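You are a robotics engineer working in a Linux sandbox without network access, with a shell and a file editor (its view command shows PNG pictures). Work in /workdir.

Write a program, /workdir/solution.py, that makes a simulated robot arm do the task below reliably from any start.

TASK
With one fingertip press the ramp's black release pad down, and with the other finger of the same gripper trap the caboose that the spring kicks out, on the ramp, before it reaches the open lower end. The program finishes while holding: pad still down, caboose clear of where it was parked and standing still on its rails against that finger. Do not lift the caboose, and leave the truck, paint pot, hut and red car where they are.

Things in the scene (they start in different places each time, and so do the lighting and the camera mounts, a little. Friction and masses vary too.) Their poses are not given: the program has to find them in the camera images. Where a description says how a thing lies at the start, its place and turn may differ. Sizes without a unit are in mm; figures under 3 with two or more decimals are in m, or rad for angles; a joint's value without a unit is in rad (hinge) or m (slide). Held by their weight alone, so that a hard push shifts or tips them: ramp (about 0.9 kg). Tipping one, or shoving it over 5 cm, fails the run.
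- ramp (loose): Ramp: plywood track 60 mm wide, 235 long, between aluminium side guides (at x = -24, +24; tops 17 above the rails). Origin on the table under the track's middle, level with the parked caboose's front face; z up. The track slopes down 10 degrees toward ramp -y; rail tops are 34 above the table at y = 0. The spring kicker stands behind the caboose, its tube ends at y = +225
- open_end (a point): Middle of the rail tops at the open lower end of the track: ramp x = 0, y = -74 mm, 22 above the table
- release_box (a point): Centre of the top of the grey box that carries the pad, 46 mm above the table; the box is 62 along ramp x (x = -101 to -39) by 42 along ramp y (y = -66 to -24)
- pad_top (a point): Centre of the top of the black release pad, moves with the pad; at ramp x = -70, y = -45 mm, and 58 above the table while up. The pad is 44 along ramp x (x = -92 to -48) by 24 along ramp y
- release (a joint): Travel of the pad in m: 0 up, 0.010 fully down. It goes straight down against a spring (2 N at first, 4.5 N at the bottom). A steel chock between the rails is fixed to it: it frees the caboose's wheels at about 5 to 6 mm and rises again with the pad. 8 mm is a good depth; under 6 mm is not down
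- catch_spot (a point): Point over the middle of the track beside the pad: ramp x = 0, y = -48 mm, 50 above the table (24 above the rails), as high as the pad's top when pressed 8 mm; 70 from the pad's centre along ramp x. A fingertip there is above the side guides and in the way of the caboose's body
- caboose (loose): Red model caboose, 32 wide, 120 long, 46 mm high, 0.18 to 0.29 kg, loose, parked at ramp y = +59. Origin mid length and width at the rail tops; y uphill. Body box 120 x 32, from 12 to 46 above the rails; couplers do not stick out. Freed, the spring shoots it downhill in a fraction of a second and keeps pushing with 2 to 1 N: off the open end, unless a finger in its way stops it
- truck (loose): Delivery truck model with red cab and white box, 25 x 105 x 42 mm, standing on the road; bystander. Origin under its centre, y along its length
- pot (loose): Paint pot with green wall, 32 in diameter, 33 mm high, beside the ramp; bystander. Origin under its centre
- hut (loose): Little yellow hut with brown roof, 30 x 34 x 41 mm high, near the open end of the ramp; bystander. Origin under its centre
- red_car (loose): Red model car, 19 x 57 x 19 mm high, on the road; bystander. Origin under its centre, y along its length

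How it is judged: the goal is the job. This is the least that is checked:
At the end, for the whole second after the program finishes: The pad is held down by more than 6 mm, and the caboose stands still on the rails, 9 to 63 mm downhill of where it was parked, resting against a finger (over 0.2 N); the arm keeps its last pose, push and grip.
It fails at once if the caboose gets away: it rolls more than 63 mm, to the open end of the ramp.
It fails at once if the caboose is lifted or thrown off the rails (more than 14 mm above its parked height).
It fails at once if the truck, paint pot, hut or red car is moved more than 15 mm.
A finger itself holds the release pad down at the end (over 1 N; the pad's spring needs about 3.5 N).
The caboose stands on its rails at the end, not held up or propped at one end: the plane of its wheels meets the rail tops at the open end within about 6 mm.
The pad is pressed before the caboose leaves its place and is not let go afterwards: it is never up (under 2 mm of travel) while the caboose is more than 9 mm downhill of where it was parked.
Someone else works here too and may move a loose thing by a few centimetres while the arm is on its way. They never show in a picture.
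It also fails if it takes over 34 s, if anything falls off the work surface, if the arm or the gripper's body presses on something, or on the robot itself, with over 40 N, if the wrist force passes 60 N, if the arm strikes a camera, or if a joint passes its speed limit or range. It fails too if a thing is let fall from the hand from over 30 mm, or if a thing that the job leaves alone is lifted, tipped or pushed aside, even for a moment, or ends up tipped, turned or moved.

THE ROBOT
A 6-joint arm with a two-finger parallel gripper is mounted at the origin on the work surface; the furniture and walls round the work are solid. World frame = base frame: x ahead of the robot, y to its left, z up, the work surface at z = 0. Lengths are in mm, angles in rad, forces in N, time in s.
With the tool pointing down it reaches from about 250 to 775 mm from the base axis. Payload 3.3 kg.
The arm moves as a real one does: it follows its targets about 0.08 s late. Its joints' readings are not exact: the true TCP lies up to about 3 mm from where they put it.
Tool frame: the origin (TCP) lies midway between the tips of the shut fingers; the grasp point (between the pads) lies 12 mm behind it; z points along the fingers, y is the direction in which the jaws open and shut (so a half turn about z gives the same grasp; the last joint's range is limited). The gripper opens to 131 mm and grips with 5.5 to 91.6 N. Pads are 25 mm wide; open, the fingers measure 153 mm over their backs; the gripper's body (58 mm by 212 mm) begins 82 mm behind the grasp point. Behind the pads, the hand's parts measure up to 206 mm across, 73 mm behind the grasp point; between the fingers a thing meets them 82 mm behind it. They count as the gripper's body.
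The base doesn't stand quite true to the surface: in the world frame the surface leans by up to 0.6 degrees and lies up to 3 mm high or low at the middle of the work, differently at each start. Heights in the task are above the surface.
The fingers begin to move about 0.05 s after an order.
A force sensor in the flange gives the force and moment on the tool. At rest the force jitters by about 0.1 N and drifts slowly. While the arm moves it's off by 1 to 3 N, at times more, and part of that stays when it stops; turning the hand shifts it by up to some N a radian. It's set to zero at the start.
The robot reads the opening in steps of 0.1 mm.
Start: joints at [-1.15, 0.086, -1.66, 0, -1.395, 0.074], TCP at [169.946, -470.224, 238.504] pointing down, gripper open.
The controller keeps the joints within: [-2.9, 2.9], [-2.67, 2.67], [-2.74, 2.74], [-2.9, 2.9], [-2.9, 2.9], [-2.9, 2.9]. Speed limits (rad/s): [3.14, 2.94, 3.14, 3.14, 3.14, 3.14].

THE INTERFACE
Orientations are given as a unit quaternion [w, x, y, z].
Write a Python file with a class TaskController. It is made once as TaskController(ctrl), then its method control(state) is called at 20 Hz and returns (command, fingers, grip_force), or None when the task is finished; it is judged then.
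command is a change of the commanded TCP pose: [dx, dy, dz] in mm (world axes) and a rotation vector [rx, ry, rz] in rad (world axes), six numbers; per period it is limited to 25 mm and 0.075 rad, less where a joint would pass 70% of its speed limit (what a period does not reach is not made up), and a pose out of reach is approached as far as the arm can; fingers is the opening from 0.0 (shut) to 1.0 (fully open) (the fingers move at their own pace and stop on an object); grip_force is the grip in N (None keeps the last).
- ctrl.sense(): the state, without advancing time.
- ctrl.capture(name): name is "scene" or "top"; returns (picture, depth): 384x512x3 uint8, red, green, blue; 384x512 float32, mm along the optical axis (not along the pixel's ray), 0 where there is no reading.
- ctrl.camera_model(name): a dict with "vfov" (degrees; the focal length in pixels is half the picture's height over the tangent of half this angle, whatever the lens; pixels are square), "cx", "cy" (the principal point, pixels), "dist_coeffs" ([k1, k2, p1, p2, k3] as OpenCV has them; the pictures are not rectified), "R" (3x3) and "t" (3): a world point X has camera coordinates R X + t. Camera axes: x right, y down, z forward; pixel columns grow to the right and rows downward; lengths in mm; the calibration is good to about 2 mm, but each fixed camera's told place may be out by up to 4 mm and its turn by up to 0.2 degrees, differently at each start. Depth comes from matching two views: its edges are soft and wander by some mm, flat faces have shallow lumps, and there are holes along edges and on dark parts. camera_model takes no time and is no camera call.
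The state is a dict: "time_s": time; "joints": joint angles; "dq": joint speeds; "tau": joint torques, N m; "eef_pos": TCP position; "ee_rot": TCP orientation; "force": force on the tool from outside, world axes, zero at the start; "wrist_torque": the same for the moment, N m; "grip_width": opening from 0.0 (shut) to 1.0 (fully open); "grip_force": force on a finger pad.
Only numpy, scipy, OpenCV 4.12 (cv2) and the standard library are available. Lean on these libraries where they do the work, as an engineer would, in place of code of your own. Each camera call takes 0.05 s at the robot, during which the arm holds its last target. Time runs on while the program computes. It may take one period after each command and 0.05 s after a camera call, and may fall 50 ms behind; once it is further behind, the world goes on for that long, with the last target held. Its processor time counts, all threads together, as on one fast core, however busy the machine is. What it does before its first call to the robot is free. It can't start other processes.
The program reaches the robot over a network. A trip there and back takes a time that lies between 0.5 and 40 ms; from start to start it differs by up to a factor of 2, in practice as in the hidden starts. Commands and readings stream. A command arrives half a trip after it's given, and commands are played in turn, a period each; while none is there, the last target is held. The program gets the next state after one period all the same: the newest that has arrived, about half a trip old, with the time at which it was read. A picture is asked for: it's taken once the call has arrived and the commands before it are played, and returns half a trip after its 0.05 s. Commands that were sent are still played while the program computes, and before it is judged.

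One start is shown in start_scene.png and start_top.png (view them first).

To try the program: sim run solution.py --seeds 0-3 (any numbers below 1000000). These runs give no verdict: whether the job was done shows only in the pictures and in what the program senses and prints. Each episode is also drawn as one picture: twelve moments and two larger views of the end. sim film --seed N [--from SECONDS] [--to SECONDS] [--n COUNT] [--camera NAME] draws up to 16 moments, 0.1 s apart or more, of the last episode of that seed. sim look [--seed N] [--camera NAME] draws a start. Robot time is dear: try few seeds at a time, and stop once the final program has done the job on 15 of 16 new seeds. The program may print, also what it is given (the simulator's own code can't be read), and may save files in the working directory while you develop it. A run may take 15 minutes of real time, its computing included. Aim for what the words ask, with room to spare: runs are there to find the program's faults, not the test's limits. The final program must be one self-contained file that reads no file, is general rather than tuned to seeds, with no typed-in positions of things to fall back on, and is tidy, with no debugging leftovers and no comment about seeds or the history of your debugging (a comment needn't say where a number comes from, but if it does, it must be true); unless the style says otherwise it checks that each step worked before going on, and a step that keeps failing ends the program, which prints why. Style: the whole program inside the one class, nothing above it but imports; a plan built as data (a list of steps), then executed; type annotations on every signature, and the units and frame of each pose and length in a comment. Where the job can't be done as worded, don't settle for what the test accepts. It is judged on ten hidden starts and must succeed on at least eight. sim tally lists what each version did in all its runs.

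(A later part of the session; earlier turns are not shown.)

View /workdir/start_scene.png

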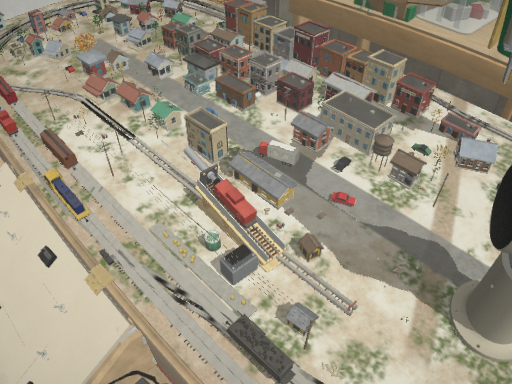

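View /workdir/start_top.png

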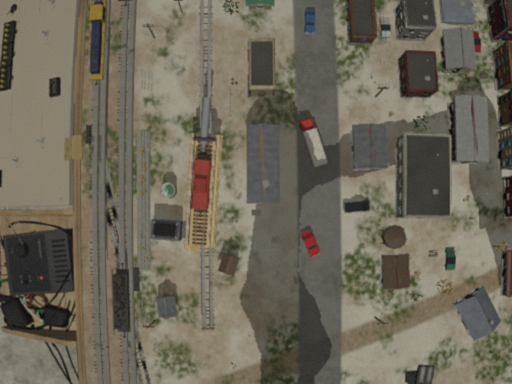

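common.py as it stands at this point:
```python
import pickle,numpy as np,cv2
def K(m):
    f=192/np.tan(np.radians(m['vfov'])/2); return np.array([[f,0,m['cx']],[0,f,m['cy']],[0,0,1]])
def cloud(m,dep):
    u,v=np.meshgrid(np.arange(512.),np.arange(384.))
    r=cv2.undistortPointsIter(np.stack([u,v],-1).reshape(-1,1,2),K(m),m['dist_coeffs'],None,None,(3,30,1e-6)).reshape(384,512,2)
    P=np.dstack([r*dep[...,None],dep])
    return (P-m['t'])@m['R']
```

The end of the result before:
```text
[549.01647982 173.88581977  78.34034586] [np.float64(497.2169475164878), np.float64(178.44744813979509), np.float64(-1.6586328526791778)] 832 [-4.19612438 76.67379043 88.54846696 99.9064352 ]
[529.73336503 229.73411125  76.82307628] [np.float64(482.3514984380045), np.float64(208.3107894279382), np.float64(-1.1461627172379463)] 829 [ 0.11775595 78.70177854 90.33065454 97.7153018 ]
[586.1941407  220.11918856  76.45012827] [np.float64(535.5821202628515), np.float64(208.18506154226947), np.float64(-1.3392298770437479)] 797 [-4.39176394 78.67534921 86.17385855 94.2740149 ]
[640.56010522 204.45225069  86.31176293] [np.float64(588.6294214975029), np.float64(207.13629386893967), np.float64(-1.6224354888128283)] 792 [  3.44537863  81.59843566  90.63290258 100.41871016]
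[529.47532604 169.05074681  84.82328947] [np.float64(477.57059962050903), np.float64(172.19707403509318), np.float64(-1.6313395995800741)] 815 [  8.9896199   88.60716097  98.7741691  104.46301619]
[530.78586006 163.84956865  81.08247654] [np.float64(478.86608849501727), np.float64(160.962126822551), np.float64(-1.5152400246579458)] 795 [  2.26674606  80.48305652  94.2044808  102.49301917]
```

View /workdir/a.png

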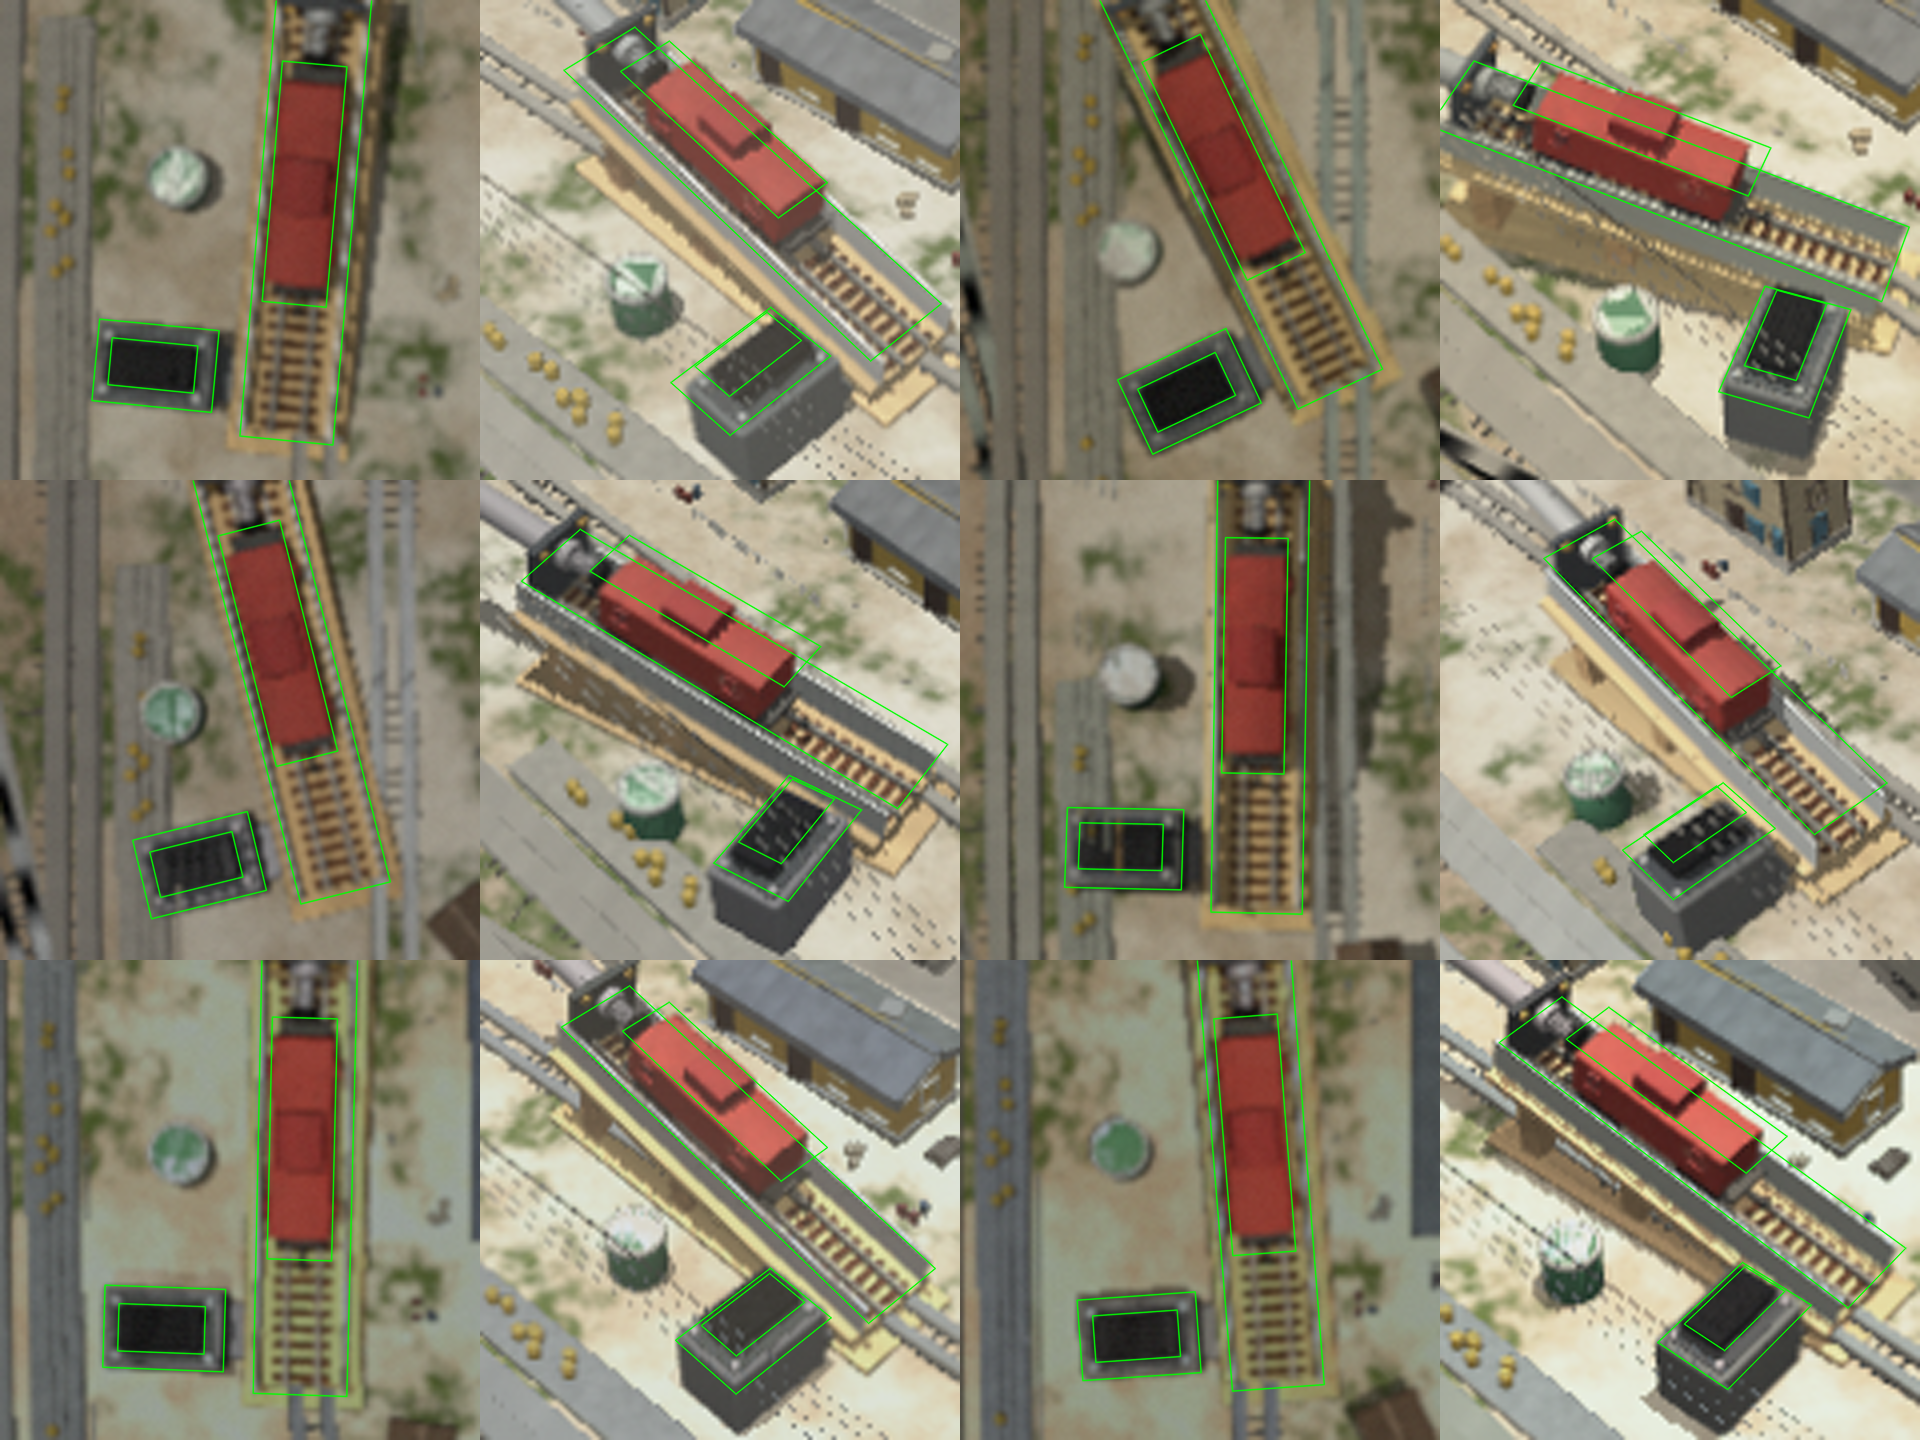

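```bash
cd /workdir; mkdir -p ex; cat > exp.py <<'E'
import numpy as np, pickle, time, os, cv2
from scipy import ndimage
from scipy.spatial.transform import Rotation as Rot
def K(m):
    f=192/np.tan(np.radians(m['vfov'])/2); return np.array([[f,0,m['cx']],[0,f,m['cy']],[0,0,1]])
class TaskController:
    def __init__(s, ctrl):
        s.c=ctrl; s.g=None; s.log=[]; s.pics=[]
        s.m={n:ctrl.camera_model(n) for n in('top','scene')}
        m=s.m['top']
        u,v=np.meshgrid(np.arange(512.),np.arange(384.))
        r=cv2.undistortPointsIter(np.stack([u,v],-1).reshape(-1,1,2),K(m),m['dist_coeffs'],None,None,(3,30,1e-6)).reshape(384,512,2)
        s.ray=np.dstack([r,np.ones((384,512))])@m['R']; s.o=-m['R'].T@m['t']
    def snap(s,tag):
        s.pics.append((tag,s.st,{n:s.c.capture(n) for n in s.m}))
    def loc(s):
        im,dep=s.pics[-1][2]['top']; f=im.astype(float); P=s.o+s.ray*dep[...,None]
        lab,n=ndimage.label((f[...,0]-f[...,1:].max(-1))/(f[...,0]+10)>.42)
        ok=(P[...,2]>60)&(dep>0)&(P[...,1]>0)
        b=np.argmax(np.bincount(lab[ok],minlength=n+1)[1:])+1
        r=s.ray[lab==b]; Q=s.o+r*((84-s.o[2])/r[:,2:])
        c=Q.mean(0); a=np.linalg.svd(Q[:,:2]-c[:2],full_matrices=False)[2][0]; a*=np.sign(a[0])
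        print('loc',s.st['time_s'],c,a,len(Q))
        return c[:2]-52*a,a
    def move(s,p,R,v=300):
        p0,R0=s.p.copy(),s.R; w=(R*R0.inv()).as_rotvec()
        n=int(max(np.linalg.norm(p-p0)/v,np.linalg.norm(w)/.8)*1.5*20)+2
        for i in range(1,n+1):
            u=i/n;u=u*u*(3-2*u); pn=p0+(p-p0)*u; Rn=Rot.from_rotvec(w*u)*R0
            d=np.r_[pn-s.p,(Rn*s.R.inv()).as_rotvec()]; s.p,s.R=pn,Rn
            yield d
        for i in range(6): yield np.zeros(6)
    def run(s):
        s.p=s.st['eef_pos'].copy(); s.R=Rot.from_quat(np.roll(s.st['ee_rot'],-1))
        s.snap('start'); o,a=s.loc()
        ex=np.array([a[1],-a[0]]); R=Rot.from_euler('xz',[np.pi,np.arctan2(a[1],a[0])])
        T=lambda x,y,z:np.r_[o+ex*x+a*y,z]
        s.f=59/131
        yield from s.move(np.array([350,-50,230.]),R); s.snap('mid'); s.loc()
        for z in (200,120,75):
            yield from s.move(T(-35,-45,z),R); s.snap(z)
        s.f0=s.st['force'].copy()
        pad=s.pics[-1]
        if True:
          for i in range(200):
            if s.st['force'][2]-s.f0[2]>9 or s.p[2]<40: break
            s.p[2]-=.25; yield np.array([0,0,-.25,0,0,0])
          for i in range(15): yield np.zeros(6)
          s.snap('down')
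          for i in range(10):
            s.p[2]+=.2; yield np.array([0,0,.2,0,0,0])
          for i in range(15): yield np.zeros(6)
          s.snap('end')
        k=len(os.listdir('ex')); print('file',k)
        pickle.dump((s.m,s.pics,s.log,o,a),open(f'ex/e{k}.pkl','wb'))
    def control(s, st):
        s.st=st
        if s.g is None: s.g=s.run()
        d=next(s.g,None)
        if d is None: return None
        s.log.append((st,s.p.copy()))
        return d,s.f,40.
E
sim run exp.py --seeds 0-2; ls pics
```

```text
seed 0: ran (15.49 s)
  peaks (forces smoothed over 0.04 s; joint_speed as a share of its limit): {'wrist_N': 14.78, 'joint_speed': 0.26}
  printed:
    loc 0.0 [548.55447724 173.66701523  84.        ] [ 0.99676758 -0.08033926] 828
    loc 2.8167 [548.57750952 173.64255506  84.        ] [ 0.99670534 -0.08110771] 829
    file 1
seed 1: ran (16.77 s)
  peaks (forces smoothed over 0.04 s; joint_speed as a share of its limit): {'wrist_N': 15.68, 'joint_speed': 0.2}
  printed:
    loc 0.0 [529.25919401 228.94511921  84.        ] [0.9114364  0.41144099] 825
    loc 3.6083 [529.29779602 229.06129067  84.        ] [0.91043089 0.41366121] 824
    file 2
seed 2: ran (16.39 s)
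  peaks (forces smoothed over 0.04 s; joint_speed as a share of its limit): {'wrist_N': 13.74, 'joint_speed': 0.26}
  printed:
    loc 0.0 [640.80491272 204.70745122  84.        ] [ 0.99913899 -0.04148821] 796
    loc 2.8167 [641.03973954 204.73631077  84.        ] [ 0.99908286 -0.04281872] 795
    file 0
seed 0 drawn, picture: /workdir/pics/film_9_0.png
seed 1 drawn, picture: /workdir/pics/film_9_1.png
seed 2 drawn, picture: /workdir/pics/film_9_2.png
3 run
film_9_0.png
film_9_1.png
film_9_2.png
```

View /workdir/pics/film_9_0.png

```bash
cd /workdir; cat > v2.py <<'E'
from common import *
np.set_printoptions(precision=2,suppress=True,linewidth=150)
out=[]
for k in range(3):
    m,pics,log,o,a=pickle.load(open(f'ex/e{k}.pkl','rb'))
    for n,(x0,y0) in (('top',(110,90)),('scene',(130,130))):
        out.append(np.hstack([cv2.resize(p[2][n][0][y0:y0+180,x0:x0+200,::-1],None,fx=1.9,fy=1.9,interpolation=cv2.INTER_CUBIC) for p in pics[1:6]]))
    print('ep',k)
    t0=pics[4][1]['time_s']
    for i,(st,p) in enumerate(log):
        if st['time_s']>t0-.5 and (i%(2 if k==1 else 5)==0): print('%.2f'%st['time_s'],p[2].round(2),st['eef_pos'],st['force'],st['wrist_torque'],round(st['grip_width']*131,1),round(st['grip_force'],1))
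cv2.imwrite('a.png',np.vstack(out))
E
python3 v2.py
```

View /workdir/a.png

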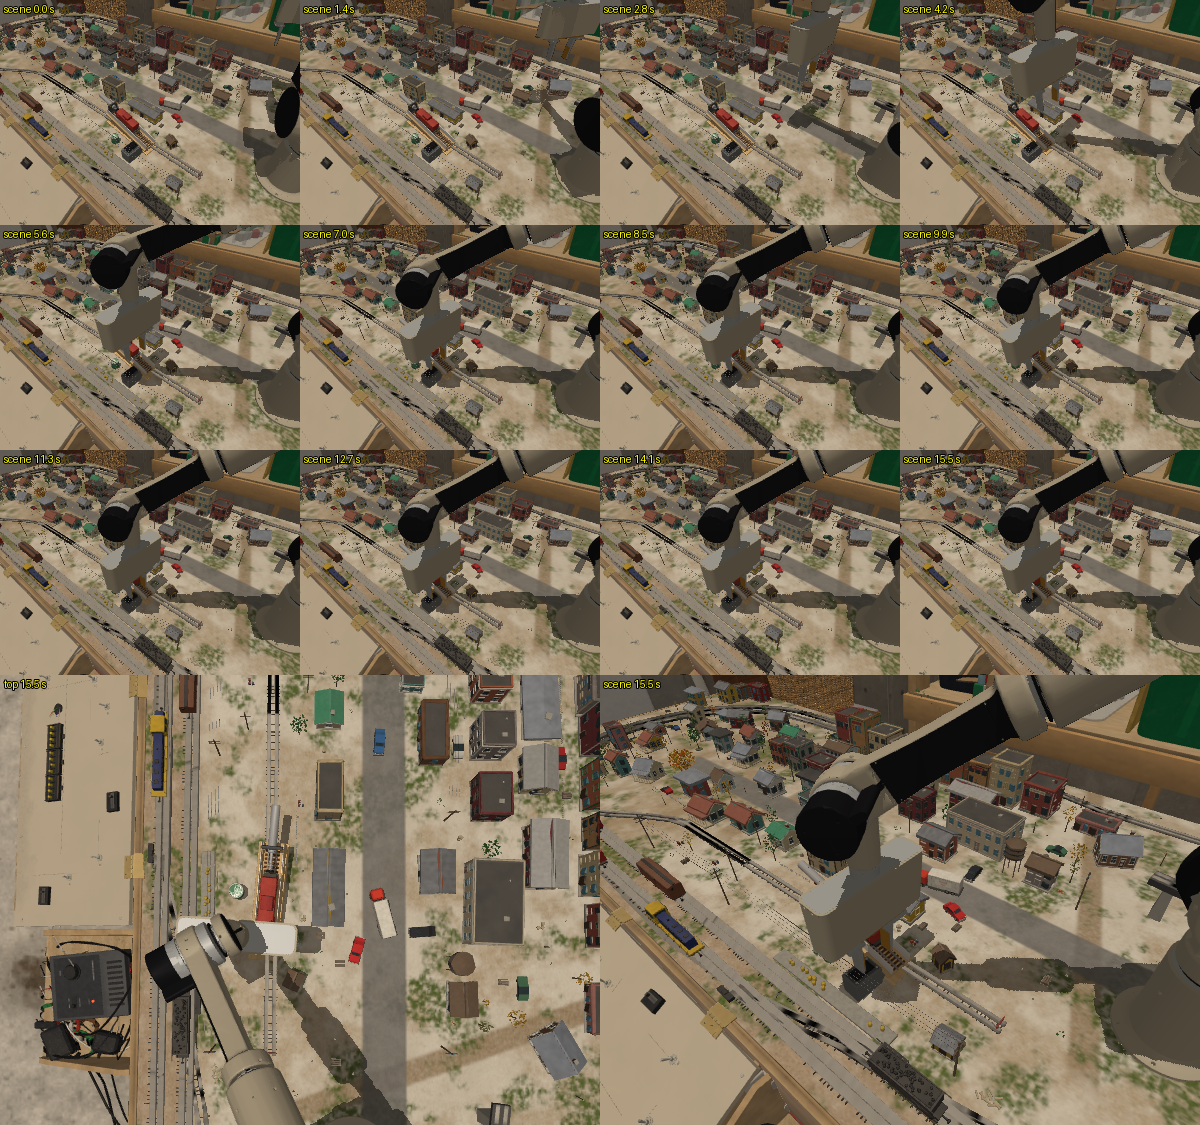

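```text
ep 0
6.47 86.67 [546.78 244.5  119.72] [-0.22  1.72  2.86] [-0.01  0.01 -0.01] 59.0 0.0
6.72 75.0 [544.74 243.28  75.61] [ 0.88  1.71 -4.05] [-0.02  0.04 -0.  ] 59.0 0.0
7.15 74.5 [544.5  243.14  73.95] [0.1  1.32 0.43] [-0.01  0.01 -0.01] 59.0 0.0
7.40 73.25 [545.23 243.52  74.48] [-0.55  1.25  0.08] [-0.02  0.01 -0.01] 59.0 0.0
7.65 72.0 [545.97 243.91  74.48] [-0.62  0.9  -0.06] [-0.01  0.01 -0.01] 59.0 0.0
7.90 70.75 [546.71 244.3   74.48] [-0.87  0.92 -0.37] [-0.01  0.01 -0.01] 59.0 0.0
8.15 69.5 [546.49 244.18  72.28] [0.05 0.81 0.32] [-0.    0.01  0.  ] 59.0 0.0
8.40 68.25 [545.54 243.72  69.74] [0.07 1.19 0.07] [-0.01  0.01 -0.  ] 59.0 0.0
8.65 67.0 [545.54 243.33  68.3 ] [0.13 0.81 0.06] [-0.01  0.02 -0.  ] 59.0 0.0
8.90 65.75 [545.49 243.3   67.  ] [ 0.27  1.13 -0.03] [-0.01  0.01 -0.  ] 59.0 0.0
9.15 64.5 [545.49 243.28  65.75] [ 0.17  0.68 -0.03] [-0.02  0.   -0.02] 59.0 0.0
9.40 63.25 [545.39 243.41  64.46] [-0.16  1.15  0.31] [-0.01  0.02 -0.01] 59.0 0.0
9.65 62.0 [545.4  243.41  63.22] [-0.11  0.75  0.48] [-0.02  0.02 -0.  ] 59.0 0.0
9.90 60.75 [545.4  243.42  61.97] [-0.26  1.06  0.16] [-0.01  0.01 -0.01] 59.0 0.0
10.15 59.5 [545.39 243.4   60.7 ] [-0.14  0.92 -0.1 ] [-0.02  0.01 -0.02] 59.0 0.0
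10.40 58.25 [545.4  243.41  59.48] [-0.36  1.03  0.02] [-0.01  0.01 -0.01] 59.0 0.0
10.65 57.0 [545.42 243.43  58.36] [-0.6   0.92  1.62] [0.03 0.16 0.02] 59.0 0.8
10.90 55.75 [545.43 243.44  57.08] [-0.7   0.87  2.33] [0.05 0.18 0.03] 59.0 1.0
11.15 54.5 [545.44 243.43  55.78] [-0.83  1.1   2.11] [0.08 0.21 0.02] 59.0 1.1
11.40 53.25 [545.43 243.43  54.52] [-0.89  1.09  3.02] [0.12 0.23 0.02] 59.0 1.3
11.65 52.0 [545.46 243.45  53.28] [-0.83  1.01  2.54] [0.11 0.16 0.02] 59.0 1.0
11.90 50.75 [545.16 243.49  52.27] [-2.89  0.74  6.91] [-0.11  0.59 -0.11] 59.0 3.0
12.15 49.5 [545.15 243.5   51.09] [-2.85  1.22  6.77] [-0.06  0.6  -0.1 ] 59.0 3.2
12.40 48.25 [545.17 243.51  49.89] [-3.13  1.    7.29] [-0.03  0.64 -0.1 ] 59.0 3.3
12.65 47.0 [545.18 243.52  48.68] [-3.66  0.81  7.55] [-0.    0.68 -0.1 ] 59.0 3.5
12.90 47.0 [545.19 243.53  48.39] [-5.41  0.89 13.  ] [ 0.13  1.07 -0.07] 59.0 6.2
13.15 47.0 [545.21 243.54  48.39] [-5.3   0.88 12.98] [ 0.13  1.07 -0.06] 59.0 6.2
13.40 47.0 [545.21 243.54  48.4 ] [-5.42  0.68 13.32] [ 0.14  1.07 -0.06] 59.0 6.2
13.84 48.0 [545.22 243.53  48.41] [-5.45  0.91 12.96] [ 0.14  1.08 -0.07] 59.0 6.2
14.09 49.0 [545.2  243.53  48.39] [-5.47  0.63 13.01] [ 0.13  1.08 -0.07] 59.0 6.2
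14.34 49.0 [545.21 243.54  48.4 ] [-5.38  1.01 12.79] [ 0.14  1.08 -0.07] 59.0 6.2
14.59 49.0 [545.2  243.53  48.39] [-5.3   0.83 12.89] [ 0.12  1.08 -0.08] 59.0 6.2
14.84 49.0 [545.19 243.54  48.39] [-5.39  0.68 12.91] [ 0.14  1.08 -0.07] 59.0 6.2
ep 1
6.12 86.67 [456.49 217.11 119.65] [-5.22 -1.69  2.55] [-0.08  0.18  0.03] 59.0 0.0
6.22 75.0 [458.22 218.11 105.14] [-4.79 -3.54  2.13] [-0.06  0.14  0.03] 59.0 0.0
6.32 75.0 [455.89 216.78  83.13] [-5.95 -2.75 -1.17] [-0.05  0.19  0.03] 59.0 0.0
6.42 75.0 [453.39 215.38  73.67] [-5.91 -2.09 -2.06] [-0.1   0.23  0.03] 59.0 0.0
6.52 75.0 [453.61 215.49  73.61] [-5.11 -2.01  0.04] [-0.06  0.18  0.04] 59.0 0.0
6.80 74.5 [453.82 215.61  74.11] [-5.22 -1.81  0.15] [-0.06  0.18  0.03] 59.0 0.0
6.90 74.0 [454.05 215.74  74.46] [-5.41 -1.94  0.65] [-0.06  0.19  0.03] 59.0 0.0
7.00 73.5 [454.47 215.98  74.48] [-5.17 -1.48 -0.02] [-0.07  0.18  0.04] 59.0 0.0
7.10 73.0 [454.76 216.15  74.47] [-5.15 -1.52  0.09] [-0.05  0.19  0.04] 59.0 0.0
7.20 72.5 [455.08 216.33  74.47] [-5.1  -1.51 -0.12] [-0.06  0.19  0.03] 59.0 0.0
7.30 72.0 [455.42 216.52  74.49] [-4.91 -1.8  -0.19] [-0.08  0.18  0.03] 59.0 0.0
7.40 71.5 [455.73 216.7   74.47] [-4.93 -1.96  0.05] [-0.08  0.19  0.04] 59.0 0.0
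7.50 71.0 [456.04 216.88  74.45] [-4.68 -2.04  0.16] [-0.07  0.17  0.03] 59.0 0.0
7.60 70.5 [456.15 216.94  73.82] [-4.72 -1.79 -0.21] [-0.07  0.17  0.04] 59.0 0.0
7.70 70.0 [456.11 216.92  72.86] [-4.79 -1.65 -0.25] [-0.06  0.18  0.04] 59.0 0.0
7.80 69.5 [455.93 216.83  71.9 ] [-4.43 -1.29 -0.02] [-0.06  0.17  0.03] 59.0 0.0
7.90 69.0 [455.36 216.49  70.82] [-4.77 -1.4   0.17] [-0.06  0.19  0.03] 59.0 0.0
8.00 68.5 [455.06 216.31  70.02] [-4.95 -1.8   0.11] [-0.07  0.17  0.03] 59.0 0.0
8.10 68.0 [454.92 216.24  69.39] [-4.42 -1.38  0.35] [-0.07  0.18  0.04] 59.0 0.0
8.20 67.5 [454.86 216.21  68.83] [-4.75 -1.76  0.14] [-0.07  0.17  0.04] 59.0 0.0
8.30 67.0 [454.8  216.2   68.28] [-4.61 -1.87  0.18] [-0.06  0.18  0.04] 59.0 0.0
8.40 66.5 [454.78 216.17  67.75] [-4.98 -2.08  0.41] [-0.05  0.19  0.04] 59.0 0.0
8.50 66.0 [454.76 216.14  67.24] [-4.62 -1.7   0.24] [-0.06  0.18  0.04] 59.0 0.0
8.60 65.5 [454.76 216.15  66.73] [-4.77 -1.97  0.18] [-0.06  0.17  0.04] 59.0 0.0
8.70 65.0 [454.74 216.14  66.21] [-4.83 -1.94  0.2 ] [-0.07  0.18  0.03] 59.0 0.0
8.80 64.5 [454.75 216.13  65.72] [-4.65 -1.85  0.12] [-0.06  0.18  0.04] 59.0 0.0
8.90 64.0 [454.74 216.14  65.21] [-5.   -1.89 -0.04] [-0.07  0.17  0.03] 59.0 0.0
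9.00 63.5 [454.74 216.14  64.72] [-5.02 -2.07  0.31] [-0.06  0.17  0.04] 59.0 0.0
9.10 63.0 [454.73 216.14  64.22] [-5.22 -1.88  0.13] [-0.07  0.19  0.03] 59.0 0.0
9.20 62.5 [454.76 216.15  63.74] [-4.95 -2.13  0.12] [-0.06  0.18  0.04] 59.0 0.0
9.30 62.0 [454.73 216.13  63.21] [-4.92 -2.08  0.27] [-0.06  0.18  0.03] 59.0 0.0
9.40 61.5 [454.74 216.15  62.71] [-4.84 -1.95  0.3 ] [-0.07  0.16  0.04] 59.0 0.0
9.50 61.0 [454.73 216.13  62.2 ] [-5.04 -1.93 -0.04] [-0.06  0.18  0.04] 59.0 0.0
9.60 60.5 [454.73 216.15  61.72] [-4.66 -2.14  0.44] [-0.06  0.17  0.04] 59.0 0.0
9.70 60.0 [454.75 216.14  61.23] [-5.08 -2.21  1.29] [-0.03  0.23  0.04] 59.0 0.6
9.80 59.5 [454.76 216.16  60.86] [-5.45 -2.13  1.7 ] [-0.06  0.32  0.06] 59.0 0.8
9.90 59.0 [454.76 216.16  60.35] [-5.71 -2.01  1.92] [-0.04  0.33  0.06] 59.0 0.9
10.00 58.5 [454.77 216.17  59.82] [-5.49 -2.22  2.1 ] [-0.03  0.33  0.06] 59.0 0.9
10.10 58.0 [454.77 216.16  59.29] [-5.52 -2.06  2.45] [0.   0.34 0.06] 59.0 1.0
10.20 57.5 [454.77 216.16  58.78] [-5.6 -1.9  2.3] [0.01 0.34 0.07] 59.0 1.1
10.30 57.0 [454.75 216.16  58.26] [-5.43 -2.17  2.69] [0.02 0.35 0.06] 59.0 1.1
10.40 56.5 [454.75 216.16  57.75] [-5.71 -1.72  2.66] [0.03 0.34 0.08] 59.0 1.2
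10.50 56.0 [454.79 216.18  57.28] [-5.52 -1.61  2.92] [0.04 0.37 0.08] 59.0 1.2
10.60 55.5 [454.76 216.17  56.76] [-5.32 -1.68  3.1 ] [0.06 0.38 0.06] 59.0 1.3
10.70 55.0 [454.75 216.17  56.25] [-5.27 -1.72  3.2 ] [0.07 0.39 0.07] 59.0 1.4
10.80 54.5 [454.77 216.17  55.73] [-5.59 -1.98  2.26] [0.02 0.31 0.05] 59.0 1.0
10.90 54.0 [454.42 216.24  55.1 ] [-6.01 -2.25  5.45] [-0.21  0.43 -0.08] 59.0 2.8
11.00 53.5 [454.44 216.24  54.85] [-6.83 -2.6   5.86] [-0.29  0.58 -0.08] 59.0 3.0
11.10 53.0 [454.44 216.24  54.52] [-7.48 -3.22  6.18] [-0.3   0.68 -0.07] 59.0 3.0
11.20 52.5 [454.44 216.26  53.95] [-7.47 -2.56  5.86] [-0.27  0.64 -0.08] 59.0 3.1
11.30 52.0 [454.45 216.27  53.45] [-7.69 -2.93  6.29] [-0.25  0.65 -0.07] 59.0 3.2
11.40 51.5 [454.44 216.26  52.96] [-7.77 -2.88  6.48] [-0.25  0.67 -0.07] 59.0 3.2
11.50 51.0 [454.46 216.26  52.49] [-7.75 -2.62  5.95] [-0.24  0.68 -0.08] 59.0 3.3
11.60 50.5 [454.45 216.26  52.  ] [-7.83 -2.62  6.65] [-0.23  0.7  -0.07] 59.0 3.4
11.70 50.0 [454.44 216.26  51.51] [-7.73 -2.81  6.7 ] [-0.22  0.69 -0.07] 59.0 3.4
11.80 49.75 [454.46 216.26  51.06] [-8.2  -2.6  10.58] [-0.16  0.87 -0.07] 59.0 5.1
11.90 49.75 [454.48 216.28  50.95] [-9.37 -2.84 13.71] [-0.04  1.15 -0.02] 59.0 6.9
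12.00 49.75 [454.49 216.3   50.95] [-9.59 -2.78 13.99] [-0.05  1.18 -0.01] 59.0 6.9
12.10 49.75 [454.48 216.29  50.96] [-9.67 -3.   13.74] [-0.05  1.17 -0.02] 59.0 6.9
12.20 49.75 [454.48 216.29  50.95] [-9.46 -2.8  13.98] [-0.06  1.17 -0.01] 59.0 6.9
12.30 49.75 [454.49 216.29  50.96] [-9.7  -2.73 13.73] [-0.04  1.16 -0.02] 59.0 6.9
12.40 49.75 [454.48 216.3   50.95] [-9.65 -2.78 14.02] [-0.06  1.17 -0.02] 59.0 6.9
12.50 49.75 [454.49 216.3   50.97] [-9.42 -2.89 14.05] [-0.05  1.16 -0.01] 59.0 6.9
12.79 50.15 [454.49 216.31  50.96] [-9.48 -2.66 13.9 ] [-0.05  1.17 -0.02] 59.0 6.9
12.89 50.55 [454.48 216.29  50.95] [-9.64 -2.88 13.93] [-0.04  1.16 -0.02] 59.0 6.9
12.99 50.95 [454.5  216.3   50.97] [-9.51 -2.87 14.15] [-0.06  1.16 -0.02] 59.0 6.9
13.09 51.35 [454.48 216.3   50.96] [-9.67 -2.71 13.83] [-0.05  1.16 -0.01] 59.0 6.9
13.19 51.75 [454.49 216.3   50.96] [-9.44 -2.72 13.77] [-0.06  1.16 -0.02] 59.0 6.9
13.29 51.75 [454.49 216.31  50.97] [-9.71 -2.71 13.96] [-0.05  1.17 -0.01] 59.0 6.9
13.39 51.75 [454.48 216.29  50.95] [-9.35 -2.82 14.01] [-0.04  1.16 -0.03] 59.0 6.9
13.49 51.75 [454.48 216.29  50.95] [-9.73 -2.76 13.89] [-0.04  1.18 -0.03] 59.0 6.9
13.59 51.75 [454.5  216.3   50.97] [-9.59 -2.78 13.83] [-0.05  1.16 -0.03] 59.0 6.9
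13.69 51.75 [454.48 216.3   50.95] [-9.42 -2.6  14.14] [-0.05  1.17 -0.03] 59.0 6.9
13.79 51.75 [454.51 216.31  50.97] [-9.77 -2.85 13.82] [-0.06  1.16 -0.02] 59.0 6.9
13.89 51.75 [454.49 216.3   50.97] [-9.48 -2.73 13.69] [-0.05  1.17 -0.01] 59.0 6.9
ep 2
6.93 78.33 [429.6  222.99 113.25] [-0.47  5.27  2.82] [ 0.04 -0.04  0.07] 59.0 0.0
7.18 75.0 [425.12 220.2   73.9 ] [-0.31  4.61 -1.63] [0.   0.04 0.08] 59.0 0.0
7.61 74.25 [425.5  220.45  74.28] [0.38 4.91 0.09] [ 0.02 -0.01  0.08] 59.0 0.0
7.86 73.0 [426.38 220.98  74.39] [0.68 4.64 0.15] [0.02 0.01 0.07] 59.0 0.0
8.11 71.75 [427.19 221.49  74.38] [0.65 4.6  0.3 ] [0.03 0.01 0.07] 59.0 0.0
8.36 70.5 [427.78 221.85  73.74] [0.45 4.38 0.2 ] [0.01 0.01 0.07] 59.0 0.0
8.61 69.25 [427.21 221.41  71.23] [0.39 5.23 0.06] [0.02 0.02 0.09] 59.0 0.0
8.86 68.0 [426.75 220.74  69.36] [0.32 4.65 0.42] [0.02 0.01 0.07] 59.0 0.0
9.11 66.75 [426.61 220.65  67.98] [0.61 4.42 0.21] [0.02 0.   0.07] 59.0 0.0
9.36 65.5 [426.57 220.63  66.69] [0.42 4.71 0.28] [ 0.03 -0.    0.07] 59.0 0.0
9.61 64.25 [426.57 220.63  65.45] [0.46 5.02 0.47] [ 0.02 -0.    0.08] 59.0 0.0
9.86 63.0 [426.57 220.63  64.19] [0.38 4.82 0.46] [0.03 0.01 0.08] 59.0 0.0
10.11 61.75 [426.56 220.62  62.94] [0.26 4.77 0.68] [0.03 0.   0.07] 59.0 0.0
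10.36 60.5 [426.57 220.62  61.69] [0.69 4.71 0.35] [ 0.02 -0.01  0.08] 59.0 0.0
10.61 59.25 [426.57 220.64  60.44] [0.95 4.95 0.13] [ 0.03 -0.01  0.07] 59.0 0.0
10.86 58.0 [426.57 220.63  59.19] [0.87 5.03 0.44] [0.03 0.01 0.09] 59.0 0.0
11.11 56.75 [426.57 220.63  58.05] [0.28 4.91 1.98] [0.04 0.17 0.09] 59.0 0.8
11.36 55.5 [426.56 220.63  56.75] [0.23 4.69 2.31] [0.05 0.2  0.1 ] 59.0 1.0
11.61 54.25 [426.56 220.63  55.48] [-0.34  4.64  2.48] [0.06 0.22 0.09] 59.0 1.1
11.86 53.0 [426.56 220.62  54.23] [-0.49  4.48  2.91] [0.08 0.26 0.09] 59.0 1.3
12.11 51.75 [426.56 220.64  52.94] [-0.19  4.25  1.64] [0.03 0.22 0.11] 59.0 0.8
12.36 50.5 [426.27 220.47  51.87] [-2.97  4.47  6.84] [-0.07  0.73 -0.03] 59.0 3.1
12.61 49.25 [426.27 220.47  50.68] [-3.29  4.55  7.45] [-0.08  0.75 -0.02] 59.0 3.2
12.86 48.0 [426.25 220.47  49.44] [-3.63  4.38  7.47] [-0.06  0.78 -0.02] 59.0 3.3
13.11 47.0 [426.25 220.46  48.25] [-4.15  4.67 10.68] [0.08 1.04 0.01] 59.0 5.0
13.36 47.0 [426.25 220.5   48.13] [-5.45  4.23 14.96] [0.16 1.38 0.03] 59.0 7.0
13.61 47.0 [426.24 220.49  48.13] [-5.28  4.33 14.88] [0.16 1.36 0.02] 59.0 7.0
13.86 47.2 [426.24 220.49  48.13] [-5.45  4.51 14.74] [0.16 1.36 0.02] 59.0 7.0
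14.28 48.2 [426.26 220.49  48.13] [-5.41  4.47 14.99] [0.17 1.38 0.04] 59.0 7.0
14.53 49.0 [426.26 220.49  48.13] [-5.53  4.21 14.88] [0.17 1.37 0.03] 59.0 7.0
14.78 49.0 [426.26 220.5   48.14] [-5.48  4.21 15.05] [0.16 1.38 0.03] 59.0 7.0
15.03 49.0 [426.25 220.49  48.13] [-5.51  4.31 15.01] [0.18 1.38 0.02] 59.0 7.0
```

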